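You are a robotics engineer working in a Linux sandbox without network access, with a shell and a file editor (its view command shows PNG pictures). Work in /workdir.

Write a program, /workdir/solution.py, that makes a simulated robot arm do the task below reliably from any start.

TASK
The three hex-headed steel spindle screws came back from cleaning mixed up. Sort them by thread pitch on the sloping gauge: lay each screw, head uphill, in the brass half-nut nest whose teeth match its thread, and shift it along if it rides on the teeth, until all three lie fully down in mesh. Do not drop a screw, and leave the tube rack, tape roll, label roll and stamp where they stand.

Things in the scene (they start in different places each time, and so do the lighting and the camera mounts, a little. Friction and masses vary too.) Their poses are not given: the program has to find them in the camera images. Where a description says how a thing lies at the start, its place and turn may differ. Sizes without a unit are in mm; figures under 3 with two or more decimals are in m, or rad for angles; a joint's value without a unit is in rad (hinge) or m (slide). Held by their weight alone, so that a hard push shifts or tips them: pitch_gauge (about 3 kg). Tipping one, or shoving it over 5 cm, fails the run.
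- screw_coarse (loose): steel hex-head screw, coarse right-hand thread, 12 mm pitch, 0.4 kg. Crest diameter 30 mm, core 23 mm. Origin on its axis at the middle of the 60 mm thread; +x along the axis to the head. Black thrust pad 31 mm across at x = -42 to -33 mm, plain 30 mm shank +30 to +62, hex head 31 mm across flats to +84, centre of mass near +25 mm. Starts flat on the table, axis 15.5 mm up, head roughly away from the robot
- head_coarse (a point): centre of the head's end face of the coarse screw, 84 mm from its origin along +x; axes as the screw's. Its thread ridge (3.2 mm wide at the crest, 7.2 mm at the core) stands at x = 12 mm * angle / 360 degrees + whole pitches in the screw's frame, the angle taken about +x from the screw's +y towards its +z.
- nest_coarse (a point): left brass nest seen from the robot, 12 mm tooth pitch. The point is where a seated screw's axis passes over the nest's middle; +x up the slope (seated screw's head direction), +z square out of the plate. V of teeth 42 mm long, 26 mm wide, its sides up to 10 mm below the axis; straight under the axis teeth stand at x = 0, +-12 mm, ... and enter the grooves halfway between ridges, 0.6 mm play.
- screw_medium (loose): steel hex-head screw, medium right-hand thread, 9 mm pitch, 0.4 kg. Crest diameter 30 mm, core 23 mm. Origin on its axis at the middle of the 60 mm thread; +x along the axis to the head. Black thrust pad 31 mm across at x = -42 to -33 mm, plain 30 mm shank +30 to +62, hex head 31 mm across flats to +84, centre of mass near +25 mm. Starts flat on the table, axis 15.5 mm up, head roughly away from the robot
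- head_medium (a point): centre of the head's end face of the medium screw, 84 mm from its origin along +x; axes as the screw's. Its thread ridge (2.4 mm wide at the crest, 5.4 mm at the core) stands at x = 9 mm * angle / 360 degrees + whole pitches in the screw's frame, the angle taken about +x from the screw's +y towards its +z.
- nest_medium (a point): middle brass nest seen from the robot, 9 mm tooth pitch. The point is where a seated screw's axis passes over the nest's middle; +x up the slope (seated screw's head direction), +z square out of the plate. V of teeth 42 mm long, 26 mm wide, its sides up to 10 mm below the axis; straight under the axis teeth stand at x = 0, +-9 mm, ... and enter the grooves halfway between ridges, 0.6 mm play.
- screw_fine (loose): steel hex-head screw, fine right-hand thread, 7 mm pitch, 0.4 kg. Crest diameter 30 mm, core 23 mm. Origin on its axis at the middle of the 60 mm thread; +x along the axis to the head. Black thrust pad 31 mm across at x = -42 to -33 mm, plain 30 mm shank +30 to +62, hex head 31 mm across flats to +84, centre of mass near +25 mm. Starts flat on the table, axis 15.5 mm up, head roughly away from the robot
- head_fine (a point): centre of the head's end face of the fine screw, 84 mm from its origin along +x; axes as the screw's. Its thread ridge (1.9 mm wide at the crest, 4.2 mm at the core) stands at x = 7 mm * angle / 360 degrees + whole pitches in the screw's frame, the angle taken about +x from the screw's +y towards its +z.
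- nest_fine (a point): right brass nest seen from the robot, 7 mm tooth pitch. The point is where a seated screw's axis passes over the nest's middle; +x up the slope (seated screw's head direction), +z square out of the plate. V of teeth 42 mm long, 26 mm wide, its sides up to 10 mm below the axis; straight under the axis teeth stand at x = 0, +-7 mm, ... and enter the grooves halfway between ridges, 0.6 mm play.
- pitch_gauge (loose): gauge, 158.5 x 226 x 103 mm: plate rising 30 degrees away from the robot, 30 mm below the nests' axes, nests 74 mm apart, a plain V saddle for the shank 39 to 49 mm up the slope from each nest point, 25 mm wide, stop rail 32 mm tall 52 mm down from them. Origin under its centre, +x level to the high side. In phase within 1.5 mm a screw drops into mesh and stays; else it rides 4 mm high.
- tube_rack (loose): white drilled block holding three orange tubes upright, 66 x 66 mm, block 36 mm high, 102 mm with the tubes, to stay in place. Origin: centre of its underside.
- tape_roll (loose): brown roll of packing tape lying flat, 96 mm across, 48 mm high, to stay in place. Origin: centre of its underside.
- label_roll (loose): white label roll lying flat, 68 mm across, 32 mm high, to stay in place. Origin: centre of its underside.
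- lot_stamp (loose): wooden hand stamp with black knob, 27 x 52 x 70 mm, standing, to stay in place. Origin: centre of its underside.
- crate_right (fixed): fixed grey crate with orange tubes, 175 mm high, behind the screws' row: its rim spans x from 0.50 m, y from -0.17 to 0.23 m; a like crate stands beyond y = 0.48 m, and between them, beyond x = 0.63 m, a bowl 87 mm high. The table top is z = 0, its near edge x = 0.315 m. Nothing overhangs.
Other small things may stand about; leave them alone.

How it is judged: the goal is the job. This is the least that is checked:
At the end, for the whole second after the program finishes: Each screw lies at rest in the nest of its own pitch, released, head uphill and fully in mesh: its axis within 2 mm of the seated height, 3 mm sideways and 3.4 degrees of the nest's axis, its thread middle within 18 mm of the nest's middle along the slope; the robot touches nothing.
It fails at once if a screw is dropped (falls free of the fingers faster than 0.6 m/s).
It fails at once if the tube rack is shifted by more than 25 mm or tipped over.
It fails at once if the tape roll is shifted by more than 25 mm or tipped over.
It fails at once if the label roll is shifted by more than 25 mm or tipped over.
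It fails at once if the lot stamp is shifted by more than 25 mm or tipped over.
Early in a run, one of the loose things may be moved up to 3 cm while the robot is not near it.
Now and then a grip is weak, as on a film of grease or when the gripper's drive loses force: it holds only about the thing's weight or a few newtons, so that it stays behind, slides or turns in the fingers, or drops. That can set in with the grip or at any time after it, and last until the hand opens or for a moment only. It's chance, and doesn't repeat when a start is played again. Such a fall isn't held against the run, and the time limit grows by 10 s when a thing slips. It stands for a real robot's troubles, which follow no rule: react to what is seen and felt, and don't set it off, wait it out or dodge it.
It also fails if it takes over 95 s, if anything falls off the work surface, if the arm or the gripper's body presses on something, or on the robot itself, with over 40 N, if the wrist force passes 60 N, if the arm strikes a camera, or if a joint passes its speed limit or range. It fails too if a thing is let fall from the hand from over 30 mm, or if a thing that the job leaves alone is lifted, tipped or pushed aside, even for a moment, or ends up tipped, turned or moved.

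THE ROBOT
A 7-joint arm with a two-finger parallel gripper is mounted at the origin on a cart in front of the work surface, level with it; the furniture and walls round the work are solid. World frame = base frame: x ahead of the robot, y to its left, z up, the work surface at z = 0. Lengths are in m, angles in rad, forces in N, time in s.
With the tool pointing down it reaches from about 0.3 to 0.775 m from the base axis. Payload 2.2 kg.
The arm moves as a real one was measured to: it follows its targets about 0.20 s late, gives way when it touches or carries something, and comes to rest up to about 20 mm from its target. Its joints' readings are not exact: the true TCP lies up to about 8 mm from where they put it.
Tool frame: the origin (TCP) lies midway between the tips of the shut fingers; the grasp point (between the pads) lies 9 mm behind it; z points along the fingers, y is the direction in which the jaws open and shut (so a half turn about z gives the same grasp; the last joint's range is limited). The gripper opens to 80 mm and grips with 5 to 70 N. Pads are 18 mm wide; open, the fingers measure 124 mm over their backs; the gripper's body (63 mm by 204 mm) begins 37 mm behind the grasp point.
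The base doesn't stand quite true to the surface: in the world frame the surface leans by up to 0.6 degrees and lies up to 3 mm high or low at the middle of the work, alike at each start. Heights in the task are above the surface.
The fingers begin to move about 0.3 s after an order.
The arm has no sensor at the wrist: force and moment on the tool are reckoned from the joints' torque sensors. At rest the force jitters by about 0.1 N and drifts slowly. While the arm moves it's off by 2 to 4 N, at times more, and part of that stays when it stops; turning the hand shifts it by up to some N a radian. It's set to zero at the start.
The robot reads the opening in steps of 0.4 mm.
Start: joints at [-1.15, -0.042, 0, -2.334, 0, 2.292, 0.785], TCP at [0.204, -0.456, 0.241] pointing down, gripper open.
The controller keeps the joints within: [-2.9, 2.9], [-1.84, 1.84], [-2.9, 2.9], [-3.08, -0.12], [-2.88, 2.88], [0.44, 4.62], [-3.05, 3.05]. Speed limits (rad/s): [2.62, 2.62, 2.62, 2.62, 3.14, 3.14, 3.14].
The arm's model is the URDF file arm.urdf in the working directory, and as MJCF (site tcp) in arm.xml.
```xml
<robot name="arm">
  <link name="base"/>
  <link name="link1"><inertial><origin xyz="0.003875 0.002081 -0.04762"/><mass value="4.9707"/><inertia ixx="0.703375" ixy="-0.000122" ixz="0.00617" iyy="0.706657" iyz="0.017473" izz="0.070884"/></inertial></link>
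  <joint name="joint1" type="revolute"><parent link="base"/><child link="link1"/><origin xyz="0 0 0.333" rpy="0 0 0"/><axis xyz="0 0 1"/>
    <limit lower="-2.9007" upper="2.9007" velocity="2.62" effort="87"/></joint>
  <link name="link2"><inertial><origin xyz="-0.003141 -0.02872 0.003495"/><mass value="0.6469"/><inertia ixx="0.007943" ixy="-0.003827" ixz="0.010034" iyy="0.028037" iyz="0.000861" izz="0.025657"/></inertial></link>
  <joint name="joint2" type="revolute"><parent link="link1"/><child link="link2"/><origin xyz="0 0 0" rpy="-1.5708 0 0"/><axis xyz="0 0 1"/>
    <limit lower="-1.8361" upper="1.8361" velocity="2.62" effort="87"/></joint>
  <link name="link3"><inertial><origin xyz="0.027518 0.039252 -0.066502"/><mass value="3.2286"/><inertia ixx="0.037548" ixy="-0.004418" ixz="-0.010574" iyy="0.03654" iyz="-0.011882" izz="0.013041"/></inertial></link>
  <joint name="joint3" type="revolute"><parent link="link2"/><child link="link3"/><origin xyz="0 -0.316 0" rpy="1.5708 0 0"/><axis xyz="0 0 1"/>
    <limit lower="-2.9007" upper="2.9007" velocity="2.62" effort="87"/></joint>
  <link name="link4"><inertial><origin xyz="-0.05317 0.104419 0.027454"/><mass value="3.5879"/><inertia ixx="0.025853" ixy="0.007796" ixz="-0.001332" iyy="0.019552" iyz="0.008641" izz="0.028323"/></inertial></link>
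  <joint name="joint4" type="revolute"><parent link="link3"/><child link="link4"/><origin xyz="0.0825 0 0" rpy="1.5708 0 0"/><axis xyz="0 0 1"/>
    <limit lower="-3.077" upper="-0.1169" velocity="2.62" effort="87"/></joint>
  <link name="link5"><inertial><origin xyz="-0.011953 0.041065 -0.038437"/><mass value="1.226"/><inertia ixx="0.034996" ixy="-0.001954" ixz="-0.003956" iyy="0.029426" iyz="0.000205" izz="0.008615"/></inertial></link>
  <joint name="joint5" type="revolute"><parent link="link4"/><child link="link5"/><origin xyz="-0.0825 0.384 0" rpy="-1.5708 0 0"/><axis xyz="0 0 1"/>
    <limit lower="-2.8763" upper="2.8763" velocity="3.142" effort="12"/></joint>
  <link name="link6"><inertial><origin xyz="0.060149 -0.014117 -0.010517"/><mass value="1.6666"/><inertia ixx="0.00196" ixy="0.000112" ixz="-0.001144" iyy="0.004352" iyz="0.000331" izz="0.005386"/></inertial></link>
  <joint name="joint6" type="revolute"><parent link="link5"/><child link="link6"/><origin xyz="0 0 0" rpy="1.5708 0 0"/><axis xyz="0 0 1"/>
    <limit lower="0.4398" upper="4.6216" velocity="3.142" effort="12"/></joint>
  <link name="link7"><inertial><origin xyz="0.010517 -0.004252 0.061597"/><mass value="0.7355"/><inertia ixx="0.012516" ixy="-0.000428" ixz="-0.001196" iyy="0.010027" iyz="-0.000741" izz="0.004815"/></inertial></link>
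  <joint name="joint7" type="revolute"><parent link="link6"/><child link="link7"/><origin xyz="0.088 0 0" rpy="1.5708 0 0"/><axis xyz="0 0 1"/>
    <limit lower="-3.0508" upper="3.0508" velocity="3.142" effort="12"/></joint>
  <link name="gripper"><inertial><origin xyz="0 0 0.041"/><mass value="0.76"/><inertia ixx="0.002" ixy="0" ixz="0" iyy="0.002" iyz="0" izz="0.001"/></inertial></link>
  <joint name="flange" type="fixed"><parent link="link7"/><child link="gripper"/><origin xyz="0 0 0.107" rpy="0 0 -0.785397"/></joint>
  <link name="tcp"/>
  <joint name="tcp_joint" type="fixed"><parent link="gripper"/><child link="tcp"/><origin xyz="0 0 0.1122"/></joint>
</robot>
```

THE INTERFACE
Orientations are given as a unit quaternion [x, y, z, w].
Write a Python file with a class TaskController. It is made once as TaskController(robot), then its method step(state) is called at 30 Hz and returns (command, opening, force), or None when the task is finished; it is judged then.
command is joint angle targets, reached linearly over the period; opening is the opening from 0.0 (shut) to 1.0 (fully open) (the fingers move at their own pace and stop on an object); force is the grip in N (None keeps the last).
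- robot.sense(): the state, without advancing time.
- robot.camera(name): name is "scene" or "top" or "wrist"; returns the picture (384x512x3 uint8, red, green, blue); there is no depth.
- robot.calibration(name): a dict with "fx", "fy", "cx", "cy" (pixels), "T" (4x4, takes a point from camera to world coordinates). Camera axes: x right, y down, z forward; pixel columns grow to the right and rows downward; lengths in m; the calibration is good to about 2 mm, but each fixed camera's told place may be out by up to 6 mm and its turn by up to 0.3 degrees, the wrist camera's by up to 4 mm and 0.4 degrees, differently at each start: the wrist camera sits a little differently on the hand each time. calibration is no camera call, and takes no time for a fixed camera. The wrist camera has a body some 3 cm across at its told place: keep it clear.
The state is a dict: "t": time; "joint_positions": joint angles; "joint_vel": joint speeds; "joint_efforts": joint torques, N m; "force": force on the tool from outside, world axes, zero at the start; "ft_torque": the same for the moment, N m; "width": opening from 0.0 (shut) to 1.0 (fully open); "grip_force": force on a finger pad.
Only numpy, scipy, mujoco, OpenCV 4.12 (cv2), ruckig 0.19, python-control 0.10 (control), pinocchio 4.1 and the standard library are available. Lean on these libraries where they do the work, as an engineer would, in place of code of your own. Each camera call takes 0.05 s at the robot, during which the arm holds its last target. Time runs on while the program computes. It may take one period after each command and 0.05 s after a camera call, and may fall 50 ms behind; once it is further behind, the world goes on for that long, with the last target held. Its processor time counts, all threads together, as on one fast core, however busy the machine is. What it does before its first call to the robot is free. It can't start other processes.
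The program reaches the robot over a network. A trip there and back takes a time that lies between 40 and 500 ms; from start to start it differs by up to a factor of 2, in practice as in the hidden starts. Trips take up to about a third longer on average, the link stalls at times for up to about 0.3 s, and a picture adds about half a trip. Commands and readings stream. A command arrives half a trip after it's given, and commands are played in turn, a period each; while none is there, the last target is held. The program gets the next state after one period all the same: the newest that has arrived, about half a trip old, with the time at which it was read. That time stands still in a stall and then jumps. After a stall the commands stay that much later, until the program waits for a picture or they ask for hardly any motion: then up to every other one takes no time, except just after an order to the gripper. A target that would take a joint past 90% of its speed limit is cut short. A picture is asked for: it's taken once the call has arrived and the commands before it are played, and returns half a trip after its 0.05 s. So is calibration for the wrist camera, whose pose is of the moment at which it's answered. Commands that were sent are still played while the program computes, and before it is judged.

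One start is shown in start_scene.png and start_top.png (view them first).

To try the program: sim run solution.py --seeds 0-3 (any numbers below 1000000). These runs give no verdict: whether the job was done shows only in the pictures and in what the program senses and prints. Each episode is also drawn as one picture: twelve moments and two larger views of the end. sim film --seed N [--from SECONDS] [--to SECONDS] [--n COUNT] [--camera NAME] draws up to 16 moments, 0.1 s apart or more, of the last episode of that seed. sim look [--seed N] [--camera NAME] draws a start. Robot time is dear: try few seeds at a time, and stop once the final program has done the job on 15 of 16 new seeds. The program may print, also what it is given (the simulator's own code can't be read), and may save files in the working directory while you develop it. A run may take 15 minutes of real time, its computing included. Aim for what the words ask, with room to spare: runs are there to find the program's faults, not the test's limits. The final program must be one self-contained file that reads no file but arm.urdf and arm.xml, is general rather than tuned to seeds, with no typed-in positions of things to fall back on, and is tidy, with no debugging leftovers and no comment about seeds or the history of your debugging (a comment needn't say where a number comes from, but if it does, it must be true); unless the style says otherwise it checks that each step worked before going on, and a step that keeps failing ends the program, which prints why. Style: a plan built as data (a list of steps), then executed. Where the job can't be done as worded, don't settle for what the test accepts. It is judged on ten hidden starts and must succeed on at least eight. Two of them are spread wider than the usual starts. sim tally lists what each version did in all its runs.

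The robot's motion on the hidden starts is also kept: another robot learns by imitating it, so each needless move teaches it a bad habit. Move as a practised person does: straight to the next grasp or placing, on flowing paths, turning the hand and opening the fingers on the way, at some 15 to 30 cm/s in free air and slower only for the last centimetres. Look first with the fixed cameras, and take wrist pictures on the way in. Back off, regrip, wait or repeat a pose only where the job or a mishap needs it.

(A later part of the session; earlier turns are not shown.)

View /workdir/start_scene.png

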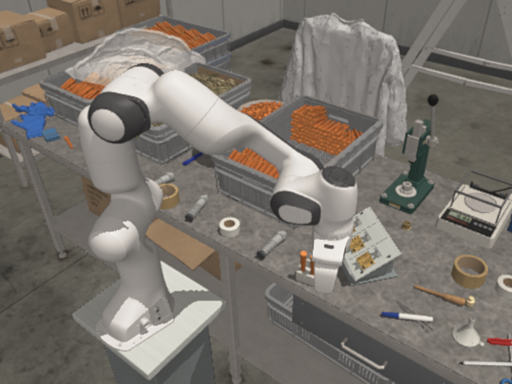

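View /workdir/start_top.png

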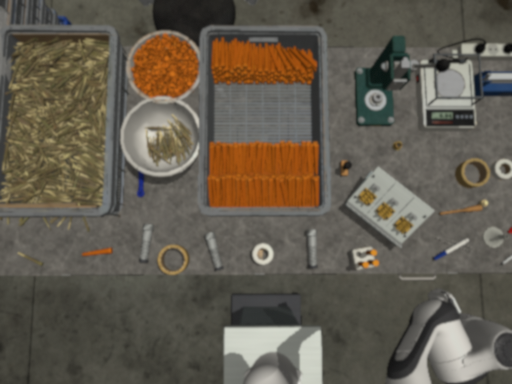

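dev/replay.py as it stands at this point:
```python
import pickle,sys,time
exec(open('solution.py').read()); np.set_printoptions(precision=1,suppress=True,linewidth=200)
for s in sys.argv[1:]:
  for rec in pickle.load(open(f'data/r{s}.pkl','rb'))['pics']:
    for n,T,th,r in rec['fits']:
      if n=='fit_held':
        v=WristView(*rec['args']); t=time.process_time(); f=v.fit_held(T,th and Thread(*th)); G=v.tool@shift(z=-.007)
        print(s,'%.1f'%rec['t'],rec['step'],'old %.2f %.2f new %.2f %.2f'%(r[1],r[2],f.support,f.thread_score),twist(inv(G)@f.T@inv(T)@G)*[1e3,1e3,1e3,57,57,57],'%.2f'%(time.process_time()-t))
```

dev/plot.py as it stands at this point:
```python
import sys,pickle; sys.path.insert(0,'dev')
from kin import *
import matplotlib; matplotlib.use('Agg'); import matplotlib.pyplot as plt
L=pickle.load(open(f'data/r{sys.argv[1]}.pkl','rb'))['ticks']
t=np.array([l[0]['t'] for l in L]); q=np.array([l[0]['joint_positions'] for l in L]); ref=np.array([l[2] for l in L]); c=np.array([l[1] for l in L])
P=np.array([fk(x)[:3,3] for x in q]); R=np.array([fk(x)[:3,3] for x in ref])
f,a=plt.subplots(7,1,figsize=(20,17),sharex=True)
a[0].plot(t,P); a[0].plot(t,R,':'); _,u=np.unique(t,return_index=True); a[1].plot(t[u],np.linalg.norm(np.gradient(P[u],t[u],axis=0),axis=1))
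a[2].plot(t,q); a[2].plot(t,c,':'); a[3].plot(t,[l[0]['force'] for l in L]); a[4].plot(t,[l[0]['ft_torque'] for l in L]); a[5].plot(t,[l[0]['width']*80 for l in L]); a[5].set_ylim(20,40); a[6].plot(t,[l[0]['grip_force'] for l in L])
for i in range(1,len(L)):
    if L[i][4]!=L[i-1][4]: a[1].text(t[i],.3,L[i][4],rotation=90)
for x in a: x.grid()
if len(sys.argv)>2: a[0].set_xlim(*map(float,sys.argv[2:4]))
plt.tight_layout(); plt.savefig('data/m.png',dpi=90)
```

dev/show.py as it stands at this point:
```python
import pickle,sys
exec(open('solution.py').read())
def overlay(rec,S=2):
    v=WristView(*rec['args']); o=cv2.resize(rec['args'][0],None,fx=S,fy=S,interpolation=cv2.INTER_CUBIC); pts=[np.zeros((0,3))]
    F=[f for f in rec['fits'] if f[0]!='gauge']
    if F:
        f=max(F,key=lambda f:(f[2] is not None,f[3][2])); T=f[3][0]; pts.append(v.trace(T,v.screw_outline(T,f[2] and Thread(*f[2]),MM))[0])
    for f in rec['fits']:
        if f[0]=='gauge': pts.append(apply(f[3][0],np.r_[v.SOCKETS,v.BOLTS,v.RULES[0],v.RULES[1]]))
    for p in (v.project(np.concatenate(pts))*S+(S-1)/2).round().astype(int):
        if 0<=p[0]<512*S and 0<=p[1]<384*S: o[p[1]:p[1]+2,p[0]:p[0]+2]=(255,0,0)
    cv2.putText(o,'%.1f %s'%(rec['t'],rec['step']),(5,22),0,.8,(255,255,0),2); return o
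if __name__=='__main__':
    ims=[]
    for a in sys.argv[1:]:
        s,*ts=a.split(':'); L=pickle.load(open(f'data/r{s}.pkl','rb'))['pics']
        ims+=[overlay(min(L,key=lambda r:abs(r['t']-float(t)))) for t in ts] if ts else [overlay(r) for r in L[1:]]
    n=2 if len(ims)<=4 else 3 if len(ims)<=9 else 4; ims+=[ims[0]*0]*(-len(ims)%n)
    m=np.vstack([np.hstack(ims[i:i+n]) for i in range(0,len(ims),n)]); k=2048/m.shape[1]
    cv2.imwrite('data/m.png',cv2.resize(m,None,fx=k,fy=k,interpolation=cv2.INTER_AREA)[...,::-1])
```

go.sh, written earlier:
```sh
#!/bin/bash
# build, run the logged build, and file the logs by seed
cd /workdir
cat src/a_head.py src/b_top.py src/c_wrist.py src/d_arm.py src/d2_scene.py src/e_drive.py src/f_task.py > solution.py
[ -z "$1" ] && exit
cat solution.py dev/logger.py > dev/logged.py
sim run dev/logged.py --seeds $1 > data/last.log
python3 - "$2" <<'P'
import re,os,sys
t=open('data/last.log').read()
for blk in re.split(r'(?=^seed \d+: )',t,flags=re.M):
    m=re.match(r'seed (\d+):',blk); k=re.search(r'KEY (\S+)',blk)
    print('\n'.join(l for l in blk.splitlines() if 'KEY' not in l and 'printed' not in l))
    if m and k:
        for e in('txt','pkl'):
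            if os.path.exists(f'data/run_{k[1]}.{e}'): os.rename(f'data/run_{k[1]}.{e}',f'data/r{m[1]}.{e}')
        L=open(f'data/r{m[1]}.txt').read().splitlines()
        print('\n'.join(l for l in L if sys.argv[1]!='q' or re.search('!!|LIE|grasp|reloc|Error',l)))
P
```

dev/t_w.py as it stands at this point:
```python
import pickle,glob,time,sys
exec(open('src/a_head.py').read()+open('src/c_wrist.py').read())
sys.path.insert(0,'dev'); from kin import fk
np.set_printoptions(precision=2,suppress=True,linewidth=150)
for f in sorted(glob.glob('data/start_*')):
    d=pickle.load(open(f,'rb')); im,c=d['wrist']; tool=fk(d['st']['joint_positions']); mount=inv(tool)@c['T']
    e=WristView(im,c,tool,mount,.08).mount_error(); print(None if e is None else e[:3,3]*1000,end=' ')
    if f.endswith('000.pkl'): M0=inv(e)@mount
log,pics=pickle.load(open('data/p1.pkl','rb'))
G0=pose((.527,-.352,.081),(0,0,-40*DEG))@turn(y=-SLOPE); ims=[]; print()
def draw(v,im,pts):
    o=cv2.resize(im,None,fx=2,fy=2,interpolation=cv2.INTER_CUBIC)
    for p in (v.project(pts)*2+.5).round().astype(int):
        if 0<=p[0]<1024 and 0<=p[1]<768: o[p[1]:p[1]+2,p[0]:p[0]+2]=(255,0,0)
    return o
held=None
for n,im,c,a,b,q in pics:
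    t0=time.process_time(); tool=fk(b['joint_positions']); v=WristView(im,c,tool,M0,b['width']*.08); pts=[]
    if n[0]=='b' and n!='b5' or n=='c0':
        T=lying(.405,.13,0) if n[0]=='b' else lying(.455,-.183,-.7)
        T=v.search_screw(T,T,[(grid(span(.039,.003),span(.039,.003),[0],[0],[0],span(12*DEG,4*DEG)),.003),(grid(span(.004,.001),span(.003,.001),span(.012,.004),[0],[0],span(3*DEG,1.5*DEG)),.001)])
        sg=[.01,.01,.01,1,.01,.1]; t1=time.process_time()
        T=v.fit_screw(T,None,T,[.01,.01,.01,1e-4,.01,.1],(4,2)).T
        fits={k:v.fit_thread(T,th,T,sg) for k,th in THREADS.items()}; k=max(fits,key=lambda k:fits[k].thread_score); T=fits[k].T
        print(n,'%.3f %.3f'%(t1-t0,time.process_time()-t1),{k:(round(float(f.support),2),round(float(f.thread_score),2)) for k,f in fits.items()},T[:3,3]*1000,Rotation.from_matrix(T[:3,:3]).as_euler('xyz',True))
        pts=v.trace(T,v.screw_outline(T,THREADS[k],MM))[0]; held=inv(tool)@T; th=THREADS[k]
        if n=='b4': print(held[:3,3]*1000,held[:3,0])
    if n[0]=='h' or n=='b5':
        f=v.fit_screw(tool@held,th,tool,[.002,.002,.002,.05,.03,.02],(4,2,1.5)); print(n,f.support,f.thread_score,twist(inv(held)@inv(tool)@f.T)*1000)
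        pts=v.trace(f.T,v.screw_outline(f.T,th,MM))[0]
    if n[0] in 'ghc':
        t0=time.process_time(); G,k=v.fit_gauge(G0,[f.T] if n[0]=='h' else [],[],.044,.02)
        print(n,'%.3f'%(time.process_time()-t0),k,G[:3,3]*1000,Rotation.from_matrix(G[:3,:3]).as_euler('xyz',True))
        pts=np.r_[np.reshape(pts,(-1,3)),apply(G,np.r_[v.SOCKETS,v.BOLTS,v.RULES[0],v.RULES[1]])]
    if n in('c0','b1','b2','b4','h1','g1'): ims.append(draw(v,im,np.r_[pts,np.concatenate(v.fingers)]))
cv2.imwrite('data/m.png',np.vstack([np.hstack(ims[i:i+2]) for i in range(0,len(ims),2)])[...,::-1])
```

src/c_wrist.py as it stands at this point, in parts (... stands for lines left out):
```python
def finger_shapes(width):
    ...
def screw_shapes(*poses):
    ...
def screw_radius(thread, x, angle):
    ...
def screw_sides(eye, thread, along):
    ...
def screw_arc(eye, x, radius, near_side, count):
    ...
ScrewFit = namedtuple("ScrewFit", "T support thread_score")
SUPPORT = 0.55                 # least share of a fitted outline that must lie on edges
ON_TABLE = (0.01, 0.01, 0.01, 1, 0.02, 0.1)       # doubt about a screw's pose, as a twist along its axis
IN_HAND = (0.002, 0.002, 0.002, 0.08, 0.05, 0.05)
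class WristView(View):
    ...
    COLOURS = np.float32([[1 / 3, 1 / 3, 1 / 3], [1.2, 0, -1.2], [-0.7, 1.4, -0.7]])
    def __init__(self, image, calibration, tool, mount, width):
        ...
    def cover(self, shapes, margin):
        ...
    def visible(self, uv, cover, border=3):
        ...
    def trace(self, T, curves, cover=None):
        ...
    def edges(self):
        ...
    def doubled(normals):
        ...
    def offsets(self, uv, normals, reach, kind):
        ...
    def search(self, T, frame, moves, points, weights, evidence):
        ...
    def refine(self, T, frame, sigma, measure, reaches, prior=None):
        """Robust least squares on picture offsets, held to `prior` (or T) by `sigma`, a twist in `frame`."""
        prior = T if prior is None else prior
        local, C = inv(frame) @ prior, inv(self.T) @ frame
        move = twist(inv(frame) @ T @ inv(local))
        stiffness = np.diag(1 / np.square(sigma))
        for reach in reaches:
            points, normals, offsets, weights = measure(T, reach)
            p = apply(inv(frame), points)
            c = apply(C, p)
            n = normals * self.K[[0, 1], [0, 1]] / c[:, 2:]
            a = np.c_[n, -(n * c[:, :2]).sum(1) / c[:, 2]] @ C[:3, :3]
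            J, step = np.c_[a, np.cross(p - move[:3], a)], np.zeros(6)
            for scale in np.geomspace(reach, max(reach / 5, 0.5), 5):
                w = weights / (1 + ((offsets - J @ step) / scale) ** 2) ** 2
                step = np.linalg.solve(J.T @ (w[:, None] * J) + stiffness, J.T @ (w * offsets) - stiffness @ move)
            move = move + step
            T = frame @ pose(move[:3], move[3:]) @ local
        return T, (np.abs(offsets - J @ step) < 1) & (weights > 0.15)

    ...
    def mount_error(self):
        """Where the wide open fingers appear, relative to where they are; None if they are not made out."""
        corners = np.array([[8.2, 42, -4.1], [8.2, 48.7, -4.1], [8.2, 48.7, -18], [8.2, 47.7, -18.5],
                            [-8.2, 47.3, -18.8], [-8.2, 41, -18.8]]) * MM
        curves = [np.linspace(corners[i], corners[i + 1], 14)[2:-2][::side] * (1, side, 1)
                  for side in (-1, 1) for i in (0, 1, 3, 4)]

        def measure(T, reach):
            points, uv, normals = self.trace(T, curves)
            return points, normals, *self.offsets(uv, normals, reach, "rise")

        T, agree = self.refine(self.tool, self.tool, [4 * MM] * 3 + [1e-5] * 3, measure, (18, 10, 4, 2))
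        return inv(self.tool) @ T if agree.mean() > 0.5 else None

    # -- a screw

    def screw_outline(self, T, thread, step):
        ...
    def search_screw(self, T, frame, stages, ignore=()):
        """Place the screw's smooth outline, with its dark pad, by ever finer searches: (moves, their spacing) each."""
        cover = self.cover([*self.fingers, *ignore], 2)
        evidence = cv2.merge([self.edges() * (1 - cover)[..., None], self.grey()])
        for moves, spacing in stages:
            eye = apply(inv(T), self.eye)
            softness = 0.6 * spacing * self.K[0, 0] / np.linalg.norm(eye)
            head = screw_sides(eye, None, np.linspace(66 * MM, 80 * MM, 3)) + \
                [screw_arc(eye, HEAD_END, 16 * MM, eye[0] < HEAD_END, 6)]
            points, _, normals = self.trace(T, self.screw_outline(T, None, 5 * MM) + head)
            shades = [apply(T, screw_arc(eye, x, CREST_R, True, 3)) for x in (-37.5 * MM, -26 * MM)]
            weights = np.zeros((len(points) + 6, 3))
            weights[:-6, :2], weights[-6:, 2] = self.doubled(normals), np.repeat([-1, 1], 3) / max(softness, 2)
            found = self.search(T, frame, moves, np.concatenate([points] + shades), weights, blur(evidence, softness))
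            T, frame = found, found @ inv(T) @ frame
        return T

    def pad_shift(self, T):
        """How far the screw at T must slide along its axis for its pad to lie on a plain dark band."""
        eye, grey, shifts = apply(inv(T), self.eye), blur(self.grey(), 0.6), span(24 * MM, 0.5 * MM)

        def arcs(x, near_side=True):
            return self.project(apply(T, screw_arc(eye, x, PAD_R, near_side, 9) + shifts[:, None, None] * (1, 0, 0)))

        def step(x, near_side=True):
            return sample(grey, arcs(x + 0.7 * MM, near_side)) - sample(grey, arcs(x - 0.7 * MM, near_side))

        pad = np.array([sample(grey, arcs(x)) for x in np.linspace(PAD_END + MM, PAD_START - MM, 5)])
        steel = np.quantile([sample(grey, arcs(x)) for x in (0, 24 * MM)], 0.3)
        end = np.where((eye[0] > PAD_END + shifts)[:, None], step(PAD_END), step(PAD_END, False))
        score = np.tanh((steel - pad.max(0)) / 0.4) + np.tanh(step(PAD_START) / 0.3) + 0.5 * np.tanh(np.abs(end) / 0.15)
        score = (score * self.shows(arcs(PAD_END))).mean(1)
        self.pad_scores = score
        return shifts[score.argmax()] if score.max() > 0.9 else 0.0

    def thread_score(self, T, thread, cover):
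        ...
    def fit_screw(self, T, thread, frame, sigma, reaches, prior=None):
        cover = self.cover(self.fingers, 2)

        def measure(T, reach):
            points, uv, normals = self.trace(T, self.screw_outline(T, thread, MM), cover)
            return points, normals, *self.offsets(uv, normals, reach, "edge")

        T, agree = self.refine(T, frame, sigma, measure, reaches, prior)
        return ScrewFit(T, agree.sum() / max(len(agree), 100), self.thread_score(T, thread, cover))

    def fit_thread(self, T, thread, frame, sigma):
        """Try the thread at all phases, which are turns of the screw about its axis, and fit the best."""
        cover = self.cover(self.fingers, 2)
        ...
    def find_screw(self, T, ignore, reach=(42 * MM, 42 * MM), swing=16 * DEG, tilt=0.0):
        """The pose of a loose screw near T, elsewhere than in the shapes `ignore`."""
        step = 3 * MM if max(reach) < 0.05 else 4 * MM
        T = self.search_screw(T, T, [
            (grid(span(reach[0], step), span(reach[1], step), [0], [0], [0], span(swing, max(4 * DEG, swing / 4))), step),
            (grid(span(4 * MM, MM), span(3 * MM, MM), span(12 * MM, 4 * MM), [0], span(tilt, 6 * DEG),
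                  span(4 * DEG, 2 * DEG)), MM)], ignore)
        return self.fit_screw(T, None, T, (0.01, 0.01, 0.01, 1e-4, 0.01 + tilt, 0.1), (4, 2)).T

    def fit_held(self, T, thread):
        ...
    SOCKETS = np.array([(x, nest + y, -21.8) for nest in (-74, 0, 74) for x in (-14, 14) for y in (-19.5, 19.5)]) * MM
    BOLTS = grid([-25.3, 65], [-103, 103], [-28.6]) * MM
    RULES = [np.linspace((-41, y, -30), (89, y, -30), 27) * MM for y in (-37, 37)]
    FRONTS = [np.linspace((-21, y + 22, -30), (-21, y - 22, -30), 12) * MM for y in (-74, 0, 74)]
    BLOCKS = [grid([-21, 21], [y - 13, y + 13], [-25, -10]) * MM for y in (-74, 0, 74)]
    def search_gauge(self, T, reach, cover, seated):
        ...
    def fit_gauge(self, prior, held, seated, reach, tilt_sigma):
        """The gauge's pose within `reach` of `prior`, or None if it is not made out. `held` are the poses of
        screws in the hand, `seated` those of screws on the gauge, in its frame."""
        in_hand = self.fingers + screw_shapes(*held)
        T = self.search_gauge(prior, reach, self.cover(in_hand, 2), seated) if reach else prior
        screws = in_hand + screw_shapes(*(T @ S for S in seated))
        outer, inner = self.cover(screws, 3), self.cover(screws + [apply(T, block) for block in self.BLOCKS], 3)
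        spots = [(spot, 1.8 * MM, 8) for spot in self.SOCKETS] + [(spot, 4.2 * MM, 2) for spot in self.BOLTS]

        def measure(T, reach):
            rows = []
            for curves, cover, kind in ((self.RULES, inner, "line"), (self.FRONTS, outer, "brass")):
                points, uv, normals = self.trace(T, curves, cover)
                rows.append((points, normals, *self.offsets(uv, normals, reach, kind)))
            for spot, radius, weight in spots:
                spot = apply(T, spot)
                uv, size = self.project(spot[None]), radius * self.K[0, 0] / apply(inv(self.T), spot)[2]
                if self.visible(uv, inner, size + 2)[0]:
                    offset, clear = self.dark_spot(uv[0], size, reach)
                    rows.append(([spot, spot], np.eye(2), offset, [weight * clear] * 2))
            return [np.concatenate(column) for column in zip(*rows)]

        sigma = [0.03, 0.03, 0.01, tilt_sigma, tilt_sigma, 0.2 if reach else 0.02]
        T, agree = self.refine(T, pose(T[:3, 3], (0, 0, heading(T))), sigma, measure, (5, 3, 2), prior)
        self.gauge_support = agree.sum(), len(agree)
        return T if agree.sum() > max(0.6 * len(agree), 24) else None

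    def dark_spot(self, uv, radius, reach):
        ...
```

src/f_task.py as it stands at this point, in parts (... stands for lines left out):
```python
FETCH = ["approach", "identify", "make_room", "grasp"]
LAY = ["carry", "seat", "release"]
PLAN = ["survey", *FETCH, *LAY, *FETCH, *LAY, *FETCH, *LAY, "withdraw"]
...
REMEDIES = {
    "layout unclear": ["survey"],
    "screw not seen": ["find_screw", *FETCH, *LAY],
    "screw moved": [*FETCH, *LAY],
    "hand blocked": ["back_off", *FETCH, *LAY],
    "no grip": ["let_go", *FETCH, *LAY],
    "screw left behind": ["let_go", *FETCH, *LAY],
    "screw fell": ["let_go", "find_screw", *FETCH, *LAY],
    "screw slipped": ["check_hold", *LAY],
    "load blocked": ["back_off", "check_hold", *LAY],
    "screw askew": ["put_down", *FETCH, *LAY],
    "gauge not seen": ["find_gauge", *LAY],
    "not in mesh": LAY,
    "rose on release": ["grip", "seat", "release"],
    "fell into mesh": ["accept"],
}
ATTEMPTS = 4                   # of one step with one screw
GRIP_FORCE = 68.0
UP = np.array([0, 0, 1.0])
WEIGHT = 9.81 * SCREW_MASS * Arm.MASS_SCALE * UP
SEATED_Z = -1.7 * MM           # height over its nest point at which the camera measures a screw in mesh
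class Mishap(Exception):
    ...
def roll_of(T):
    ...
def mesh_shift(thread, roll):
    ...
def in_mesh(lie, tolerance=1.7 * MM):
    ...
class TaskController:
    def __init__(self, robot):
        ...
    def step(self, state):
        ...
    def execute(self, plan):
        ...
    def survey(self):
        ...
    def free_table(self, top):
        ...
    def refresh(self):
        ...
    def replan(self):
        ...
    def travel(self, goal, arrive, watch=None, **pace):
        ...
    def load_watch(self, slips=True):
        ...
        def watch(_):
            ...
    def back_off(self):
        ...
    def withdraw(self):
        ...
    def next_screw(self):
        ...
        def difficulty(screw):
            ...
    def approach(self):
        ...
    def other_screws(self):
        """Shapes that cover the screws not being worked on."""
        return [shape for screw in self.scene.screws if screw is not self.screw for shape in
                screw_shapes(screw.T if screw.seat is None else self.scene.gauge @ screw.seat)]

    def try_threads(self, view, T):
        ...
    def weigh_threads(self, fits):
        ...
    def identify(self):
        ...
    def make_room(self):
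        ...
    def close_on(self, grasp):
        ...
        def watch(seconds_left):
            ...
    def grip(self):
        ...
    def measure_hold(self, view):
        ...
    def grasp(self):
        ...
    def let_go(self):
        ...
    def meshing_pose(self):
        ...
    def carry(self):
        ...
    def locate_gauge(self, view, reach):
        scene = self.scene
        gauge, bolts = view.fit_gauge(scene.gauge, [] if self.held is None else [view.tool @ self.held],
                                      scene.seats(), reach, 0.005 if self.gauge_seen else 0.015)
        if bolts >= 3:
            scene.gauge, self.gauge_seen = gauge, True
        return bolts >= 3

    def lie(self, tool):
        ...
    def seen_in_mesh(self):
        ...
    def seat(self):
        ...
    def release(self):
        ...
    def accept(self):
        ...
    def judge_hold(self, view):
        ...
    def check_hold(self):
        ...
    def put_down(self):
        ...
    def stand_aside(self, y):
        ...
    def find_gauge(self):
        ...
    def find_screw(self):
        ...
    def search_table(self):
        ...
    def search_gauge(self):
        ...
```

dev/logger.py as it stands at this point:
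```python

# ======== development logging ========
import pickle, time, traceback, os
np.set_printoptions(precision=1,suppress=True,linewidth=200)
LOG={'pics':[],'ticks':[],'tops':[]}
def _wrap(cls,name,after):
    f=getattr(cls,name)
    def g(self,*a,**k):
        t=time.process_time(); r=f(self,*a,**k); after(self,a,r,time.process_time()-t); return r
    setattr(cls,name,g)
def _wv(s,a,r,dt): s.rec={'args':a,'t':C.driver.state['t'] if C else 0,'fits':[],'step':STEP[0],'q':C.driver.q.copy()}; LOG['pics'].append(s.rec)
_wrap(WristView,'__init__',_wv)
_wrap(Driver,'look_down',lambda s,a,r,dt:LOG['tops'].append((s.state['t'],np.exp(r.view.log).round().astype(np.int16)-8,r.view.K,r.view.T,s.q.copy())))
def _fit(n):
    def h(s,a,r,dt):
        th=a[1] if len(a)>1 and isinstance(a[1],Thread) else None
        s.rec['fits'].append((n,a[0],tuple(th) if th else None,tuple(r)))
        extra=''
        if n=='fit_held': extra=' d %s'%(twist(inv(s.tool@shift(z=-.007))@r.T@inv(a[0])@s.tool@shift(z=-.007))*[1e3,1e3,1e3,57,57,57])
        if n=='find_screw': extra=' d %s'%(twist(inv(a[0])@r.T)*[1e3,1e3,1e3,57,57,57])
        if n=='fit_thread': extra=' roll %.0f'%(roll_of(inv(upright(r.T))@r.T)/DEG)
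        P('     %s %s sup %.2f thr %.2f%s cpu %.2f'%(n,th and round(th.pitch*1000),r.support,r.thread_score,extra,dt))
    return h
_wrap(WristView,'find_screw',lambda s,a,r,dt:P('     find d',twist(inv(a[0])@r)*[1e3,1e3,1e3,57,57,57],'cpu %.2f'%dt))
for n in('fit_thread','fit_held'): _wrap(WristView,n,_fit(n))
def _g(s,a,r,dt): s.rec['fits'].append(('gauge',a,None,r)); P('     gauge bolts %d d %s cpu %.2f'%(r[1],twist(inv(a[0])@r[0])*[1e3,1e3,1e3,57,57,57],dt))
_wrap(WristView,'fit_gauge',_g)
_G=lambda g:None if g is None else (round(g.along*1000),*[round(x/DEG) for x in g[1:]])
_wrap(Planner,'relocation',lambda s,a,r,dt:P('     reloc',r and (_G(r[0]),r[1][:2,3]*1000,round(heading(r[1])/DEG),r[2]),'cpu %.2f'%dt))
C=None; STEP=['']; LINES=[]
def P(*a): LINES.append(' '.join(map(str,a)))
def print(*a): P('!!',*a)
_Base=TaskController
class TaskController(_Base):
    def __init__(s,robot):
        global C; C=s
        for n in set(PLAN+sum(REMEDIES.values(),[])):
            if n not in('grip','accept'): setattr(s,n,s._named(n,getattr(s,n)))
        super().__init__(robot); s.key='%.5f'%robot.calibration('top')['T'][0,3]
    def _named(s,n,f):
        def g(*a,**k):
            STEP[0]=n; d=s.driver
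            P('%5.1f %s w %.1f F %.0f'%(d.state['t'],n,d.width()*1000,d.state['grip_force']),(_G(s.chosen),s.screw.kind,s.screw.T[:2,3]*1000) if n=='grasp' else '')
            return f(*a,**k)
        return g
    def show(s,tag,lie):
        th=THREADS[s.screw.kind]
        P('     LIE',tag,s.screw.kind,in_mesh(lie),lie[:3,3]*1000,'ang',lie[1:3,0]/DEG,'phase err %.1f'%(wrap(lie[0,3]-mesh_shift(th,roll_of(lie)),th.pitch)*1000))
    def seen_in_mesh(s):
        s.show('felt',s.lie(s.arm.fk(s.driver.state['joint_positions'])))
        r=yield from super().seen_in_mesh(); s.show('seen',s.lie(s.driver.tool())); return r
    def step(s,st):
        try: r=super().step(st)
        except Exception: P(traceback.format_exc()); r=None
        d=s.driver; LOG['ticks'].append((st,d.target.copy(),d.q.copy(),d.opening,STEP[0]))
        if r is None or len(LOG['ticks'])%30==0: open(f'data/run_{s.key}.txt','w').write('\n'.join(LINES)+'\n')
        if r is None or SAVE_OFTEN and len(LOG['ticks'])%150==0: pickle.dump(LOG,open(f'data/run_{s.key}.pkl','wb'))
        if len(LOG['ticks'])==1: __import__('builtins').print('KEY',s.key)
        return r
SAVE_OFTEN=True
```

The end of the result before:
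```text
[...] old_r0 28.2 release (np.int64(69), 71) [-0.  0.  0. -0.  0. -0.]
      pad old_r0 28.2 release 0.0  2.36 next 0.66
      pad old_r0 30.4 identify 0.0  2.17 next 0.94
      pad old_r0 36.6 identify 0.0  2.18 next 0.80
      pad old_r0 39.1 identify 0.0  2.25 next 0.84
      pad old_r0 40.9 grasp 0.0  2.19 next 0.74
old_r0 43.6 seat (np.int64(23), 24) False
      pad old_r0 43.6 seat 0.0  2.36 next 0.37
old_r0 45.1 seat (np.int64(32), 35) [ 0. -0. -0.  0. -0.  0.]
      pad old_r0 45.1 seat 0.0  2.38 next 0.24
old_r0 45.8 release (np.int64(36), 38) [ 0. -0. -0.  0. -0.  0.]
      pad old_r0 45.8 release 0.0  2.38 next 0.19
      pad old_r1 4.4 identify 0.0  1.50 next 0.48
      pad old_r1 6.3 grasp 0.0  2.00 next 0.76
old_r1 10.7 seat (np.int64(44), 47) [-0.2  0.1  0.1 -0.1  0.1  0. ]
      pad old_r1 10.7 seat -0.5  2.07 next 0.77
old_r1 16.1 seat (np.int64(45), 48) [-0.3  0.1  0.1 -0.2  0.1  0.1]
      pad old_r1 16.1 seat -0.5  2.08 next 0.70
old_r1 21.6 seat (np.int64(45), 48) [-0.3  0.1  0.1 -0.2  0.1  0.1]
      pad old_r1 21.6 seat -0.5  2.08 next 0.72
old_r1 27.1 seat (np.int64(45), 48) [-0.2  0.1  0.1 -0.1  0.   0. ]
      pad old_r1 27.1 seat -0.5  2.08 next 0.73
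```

```bash
cd /workdir && python3 - <<'E'
p='src/c_wrist.py'; s=open(p).read()
s=s.replace('''        self.pad_scores = score
''','').replace("score.max() > 0.9","score.max() > 1.1")
s=s.replace('''            T, frame = found, found @ inv(T) @ frame
        return T
''','''            T, frame = found, found @ inv(T) @ frame
        return T @ shift(x=self.pad_shift(T))
''')
s=s.replace('''        T, agree = self.refine(T, pose(T[:3, 3], (0, 0, heading(T))), sigma, measure, (5, 3, 2), prior)
        self.gauge_support = agree.sum(), len(agree)
        return T if agree.sum() > max(0.6 * len(agree), 24) else None
''','''        T, agree, points = self.refine(T, pose(T[:3, 3], (0, 0, heading(T))), sigma, measure, (5, 3, 2), prior)
        off_rules = np.abs(np.abs(apply(inv(T), points)[:, 1]) - 37 * MM) > 5 * MM
        return T if agree.sum() > 0.6 * len(agree) and agree[off_rules].sum() >= 8 else None
''')
s=s.replace("return T, (np.abs(offsets - J @ step) < 1) & (weights > 0.15)","return T, (np.abs(offsets - J @ step) < 1) & (weights > 0.15), points")
s=s.replace("T, agree = self.refine(","T, agree, _ = self.refine(")
s=s.replace('''        """Robust least squares on picture offsets, held to `prior` (or T) by `sigma`, a twist in `frame`."""''','''        """Robust least squares on picture offsets, held to `prior` (or T) by `sigma`, a twist in `frame`.
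        Returns the pose, which of the model's points agree with the picture, and those points."""''')
s=s.replace("T, (0.01, 0.01, 0.01, 1e-4, 0.01 + tilt, 0.1), (4, 2)).T","T, (0.001, 0.01, 0.01, 1e-4, 0.01 + tilt, 0.1), (3, 2)).T")
open(p,'w').write(s)
p='src/f_task.py'; s=open(p).read()
s=s.replace('''        gauge, bolts = view.fit_gauge(scene.gauge, [] if self.held is None else [view.tool @ self.held],
                                      scene.seats(), reach, 0.005 if self.gauge_seen else 0.015)
        if bolts >= 3:
            scene.gauge, self.gauge_seen = gauge, True
        return bolts >= 3
''','''        gauge = view.fit_gauge(scene.gauge, [] if self.held is None else [view.tool @ self.held],
                               scene.seats(), reach, 0.005 if self.gauge_seen else 0.015)
        if gauge is not None:
            scene.gauge, self.gauge_seen = gauge, True
        return gauge is not None
''')
s=s.replace('''        return [shape for screw in self.scene.screws if screw is not self.screw for shape in
                screw_shapes(screw.T if screw.seat is None else self.scene.gauge @ screw.seat)]''','''        return screw_shapes(*(screw.T if screw.seat is None else self.scene.gauge @ screw.seat
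                              for screw in self.scene.screws if screw is not self.screw))''')
open(p,'w').write(s)
p='dev/logger.py'; s=open(p).read()
a=s.index("def _g("); b=s.index("_wrap(WristView,'fit_gauge'")
s=s[:a]+'''def _g(s,a,r,dt): s.rec['fits'].append(('gauge',a,None,(a[0] if r is None else r,0))); P('     gauge %s cpu %.2f'%('NONE' if r is None else twist(inv(a[0])@r)*[1e3,1e3,1e3,57,57,57],dt))
'''+s[b:]
s=s.replace("_wrap(WristView,'find_screw',lambda s,a,r,dt:P(","_wrap(WristView,'find_screw',lambda s,a,r,dt:s.rec.setdefault('finds',[]).append((a,r)) or P(")
open(p,'w').write(s)
E
dev/go.sh; python3 dev/replay.py 0 1; python3 dev/plot.py 0 33 41; cp data/m.png data/m2.png; python3 dev/show.py 0:30.4:36.6:39.1:40.9
```

View /workdir/data/m.png

View /workdir/data/m2.png

```text
0 5.8 grasp old 0.67 0.84 new 0.80 0.72 [14.8  0.2 -1.9  2.5 -1.7  1. ] 0.09
0 9.7 grasp old 0.83 0.86 new 0.83 0.86 [ 1.5  0.4 -0.4 -0.5  0.1  0.2] 0.03
0 13.1 seat old 0.89 0.73 new 0.89 0.73 [ 0.1 -0.4 -0.   0.3 -0.2  0.3] 0.03
0 14.5 seat old 0.96 0.87 new 0.96 0.87 [-0.1  0.2  0.3  2.1  0.  -0.1] 0.03
0 15.2 release old 0.88 0.78 new 0.88 0.78 [ 1.4  0.7  0.   0.1 -0.5  0.4] 0.05
0 21.4 grasp old 0.73 0.76 new 0.80 0.74 [  4.7  -0.5  -1.6 120.1  -0.2   0.8] 0.14
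0 25.9 seat old 0.84 0.82 new 0.84 0.82 [ 1.3  0.1  1.3  4.9  2.6 -0.8] 0.05
0 27.4 seat old 0.87 0.87 new 0.87 0.87 [-0.  -0.2  0.3  5.1  0.1  0.2] 0.03
0 28.2 release old 0.93 0.88 new 0.93 0.88 [ 1.3  0.1 -0.   2.4 -0.2  0.1] 0.05
0 40.9 grasp old 0.95 0.91 new 0.95 0.91 [ 1.6  0.5 -1.3 -0.5  0.3  0.4] 0.09
0 43.6 seat old 0.93 0.84 new 0.93 0.84 [ 0.  -0.1  0.  -0.1 -0.3  0.1] 0.03
0 45.1 seat old 0.91 0.87 new 0.91 0.87 [-0.   0.  -0.   0.3 -0.1 -0. ] 0.02
0 45.8 release old 0.92 0.87 new 0.92 0.87 [ 1.1  0.   0.2  1.8 -0.1  0.2] 0.11
1 6.3 grasp old 0.81 0.81 new 0.82 0.81 [ 1.5  0.2 -2.5 -0.8 -0.9  1.9] 0.11
1 10.7 seat old 0.91 0.81 new 0.91 0.81 [ 0.1 -0.2 -0.7 -0.7 -0.5  0.1] 0.03
1 16.1 seat old 0.89 0.82 new 0.89 0.82 [-0.   0.   0.  -0.5 -0.   0.1] 0.05
1 21.6 seat old 0.90 0.83 new 0.90 0.83 [-0.   0.1  0.  -0.8 -0.   0.1] 0.03
1 27.1 seat old 0.91 0.84 new 0.91 0.84 [-0.   0.1  0.  -1.2 -0.   0.1] 0.03
/workdir/dev/plot.py:14: UserWarning: Tight layout not applied. The left and right margins cannot be made large enough to accommodate all Axes decorations.
  plt.tight_layout(); plt.savefig('data/m.png',dpi=90)
```

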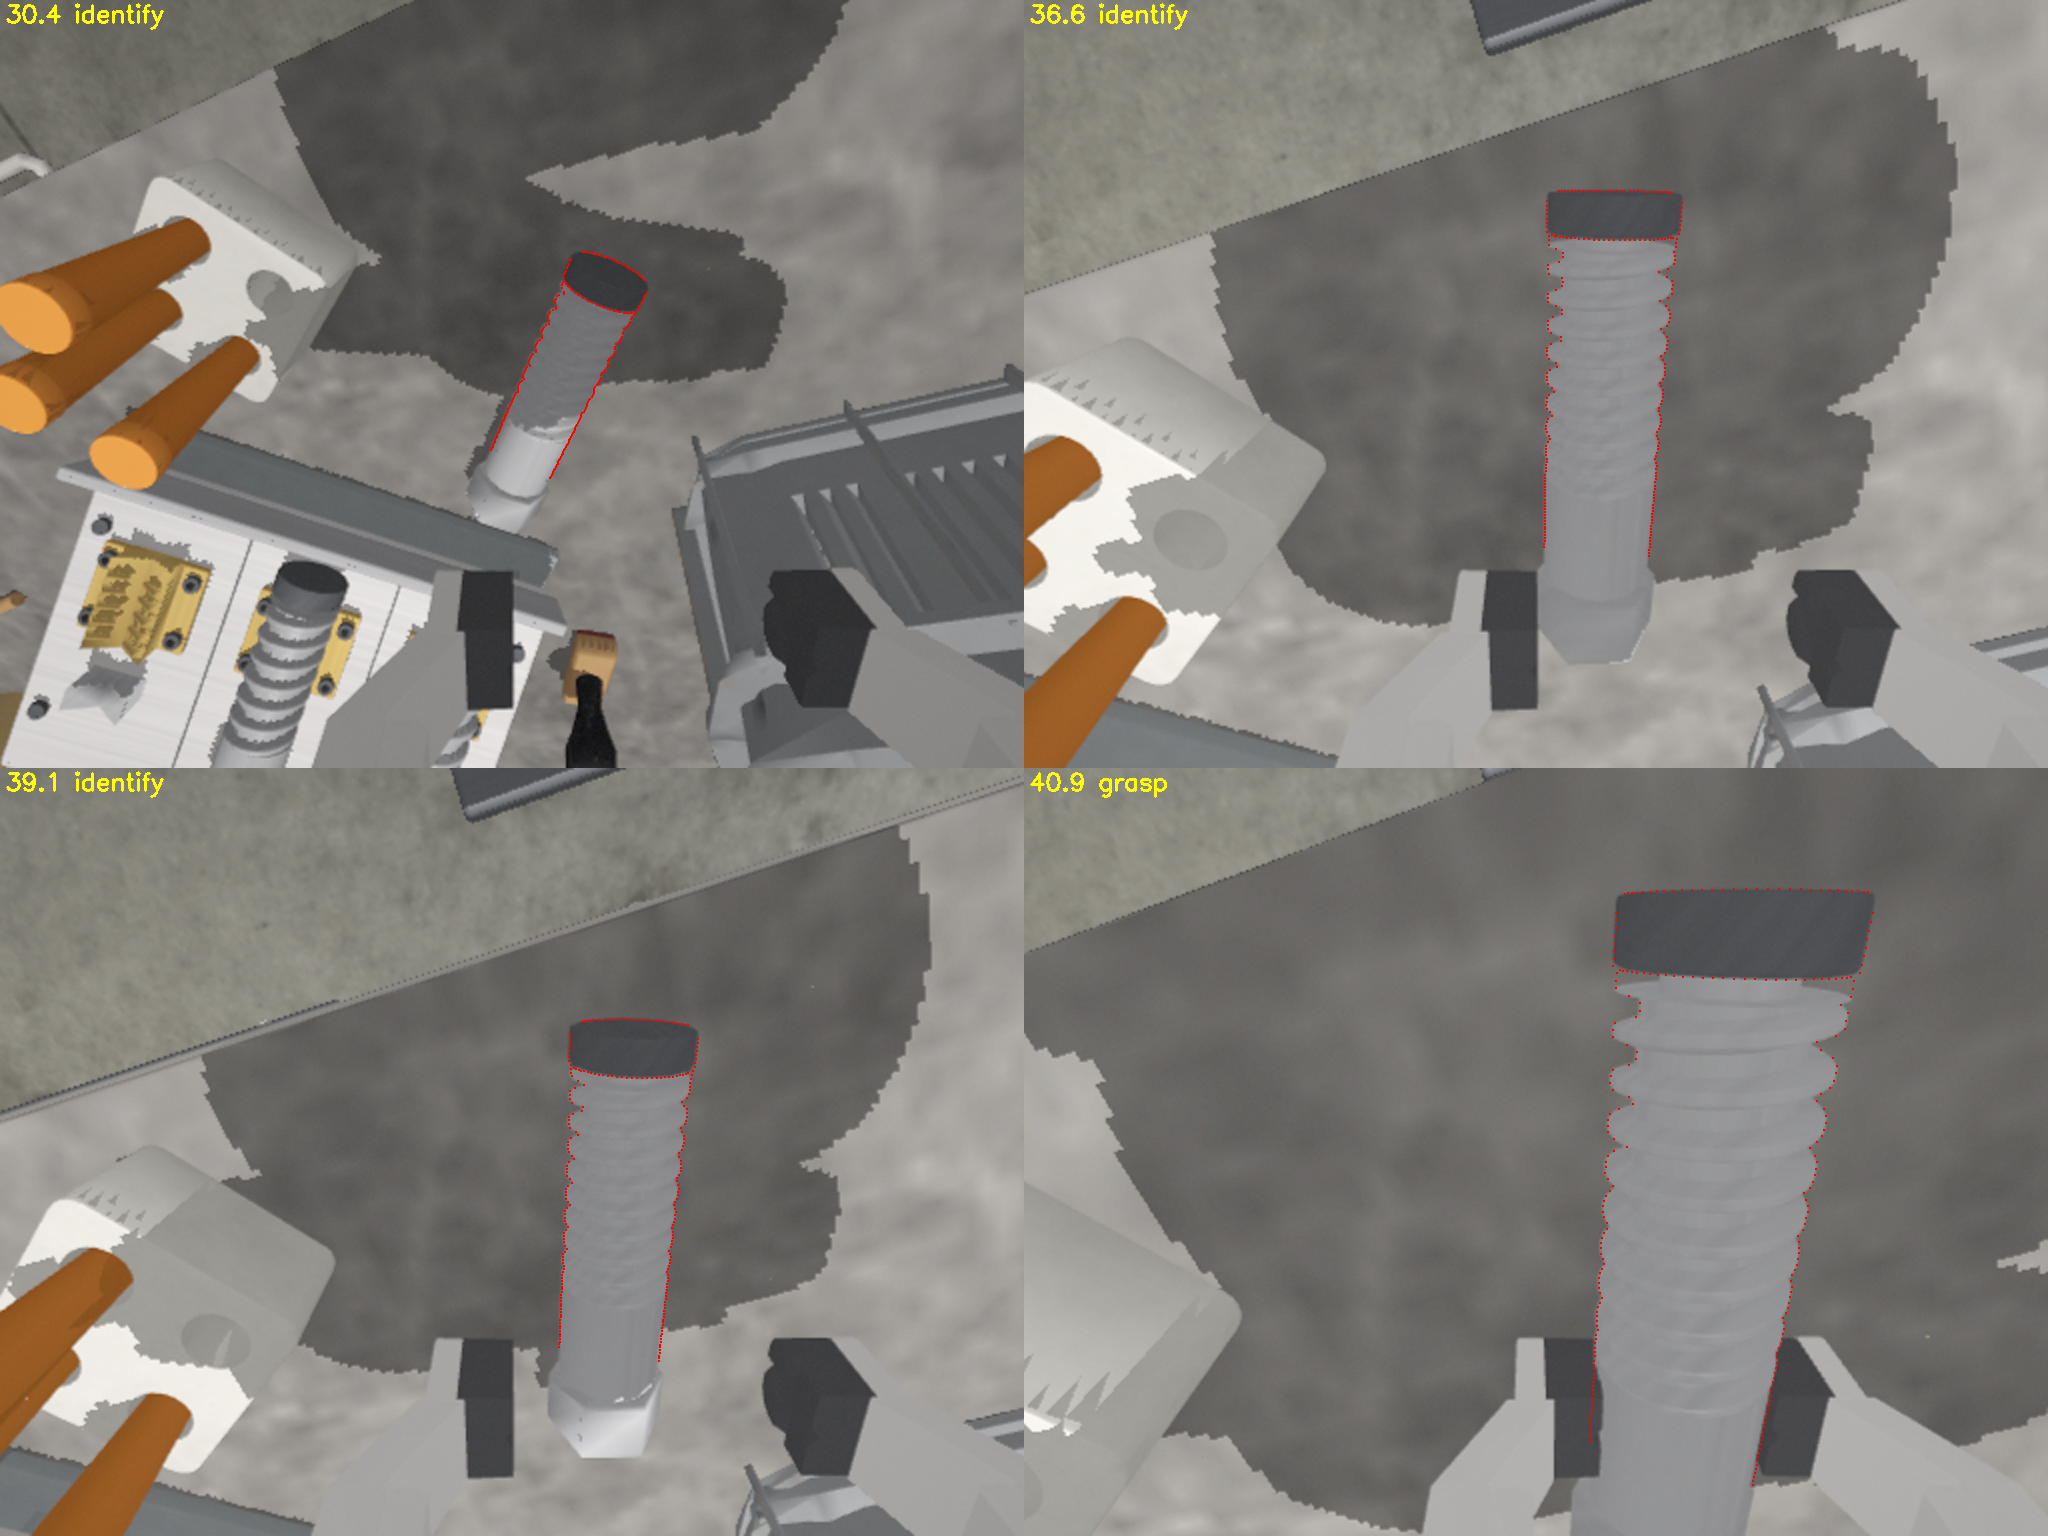

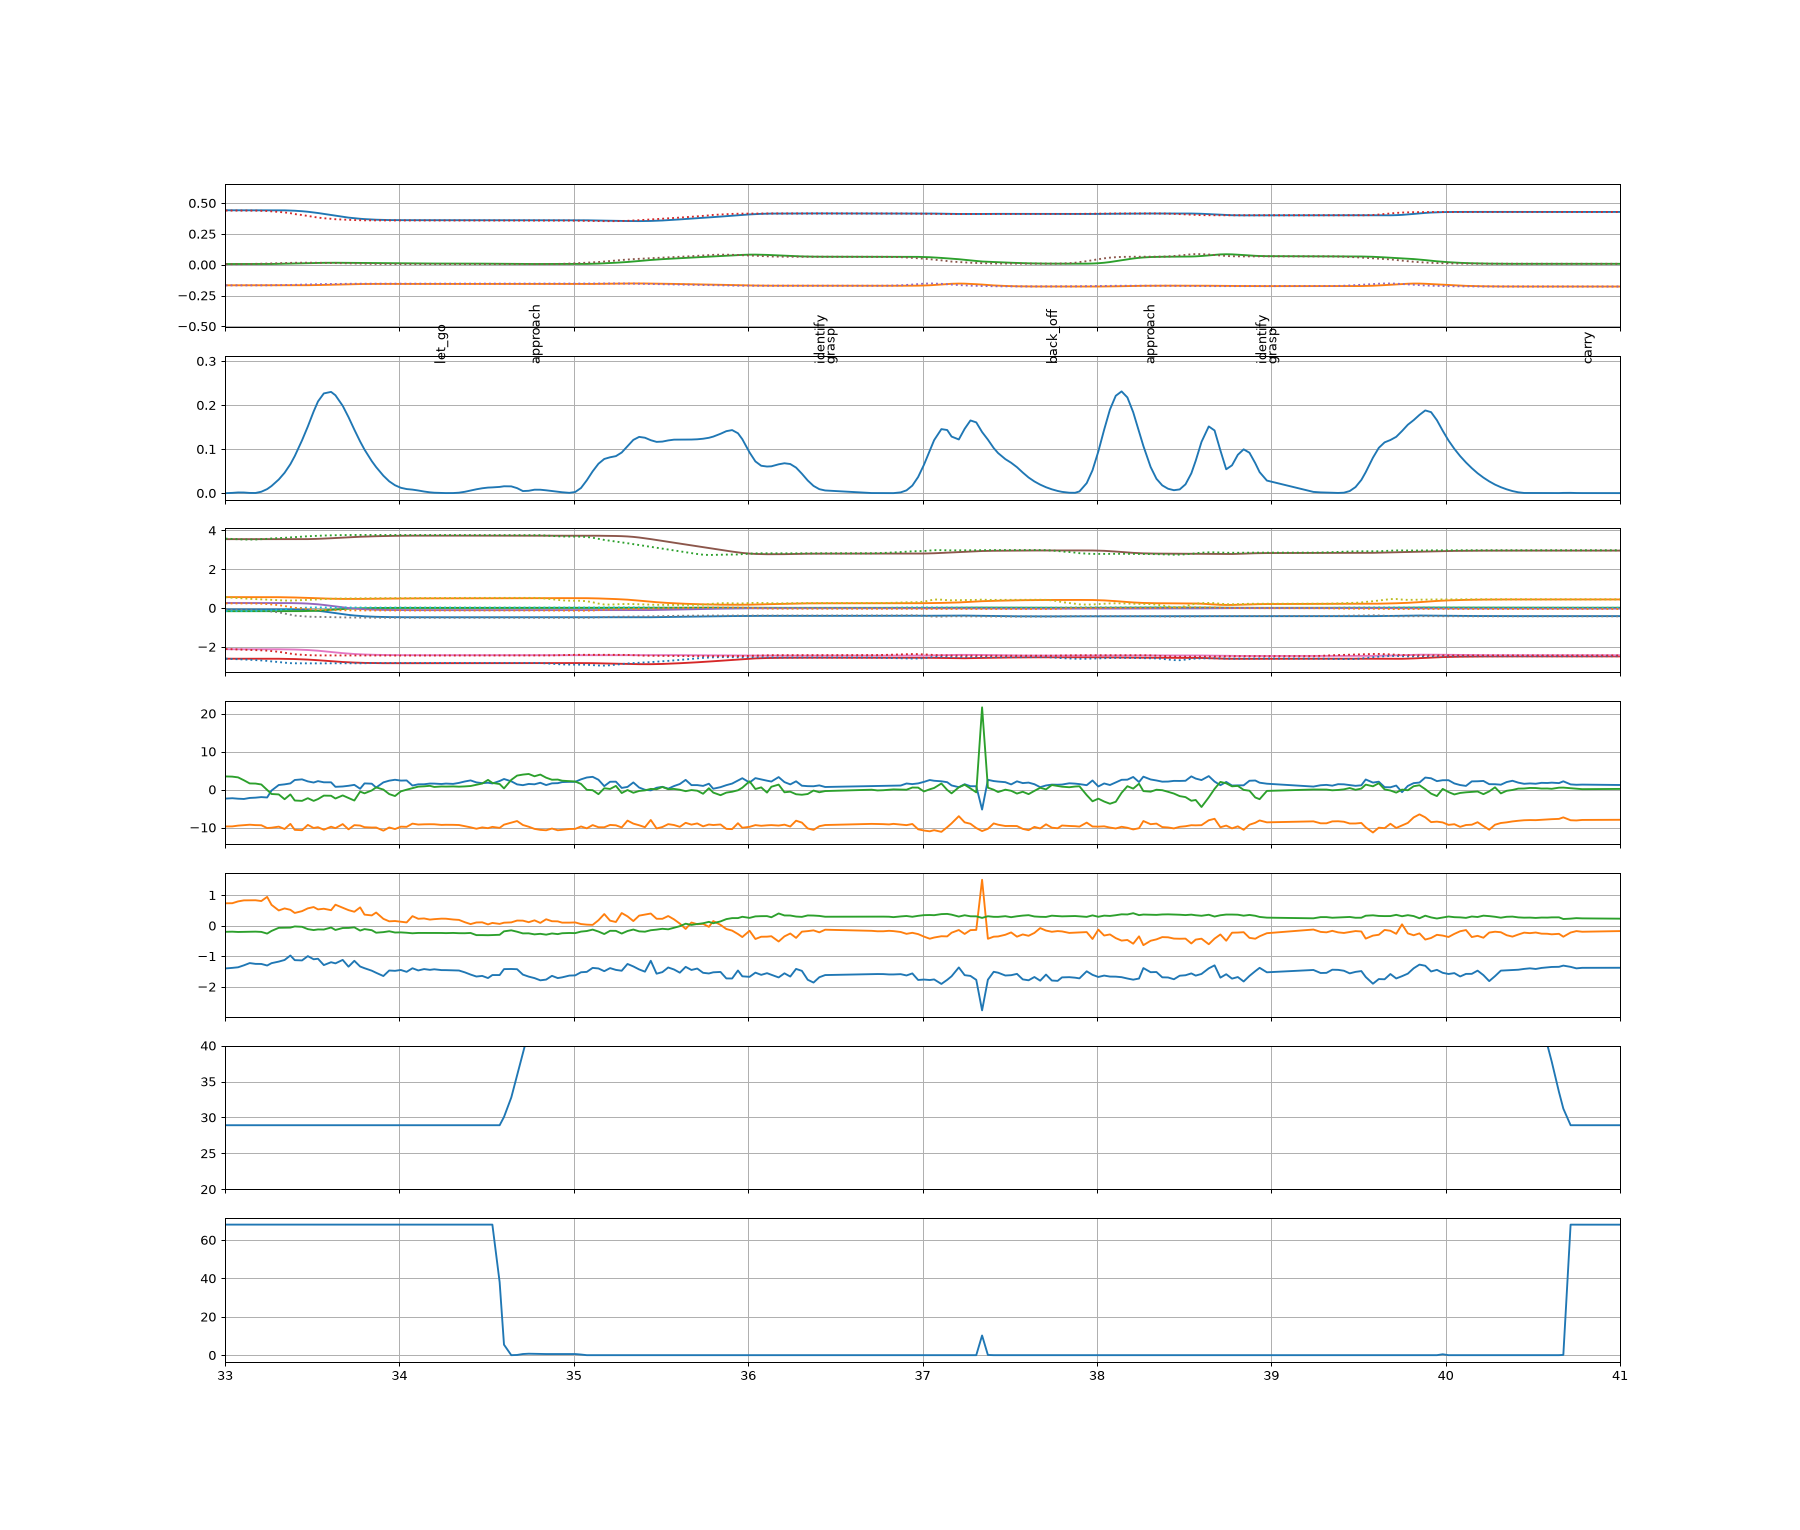

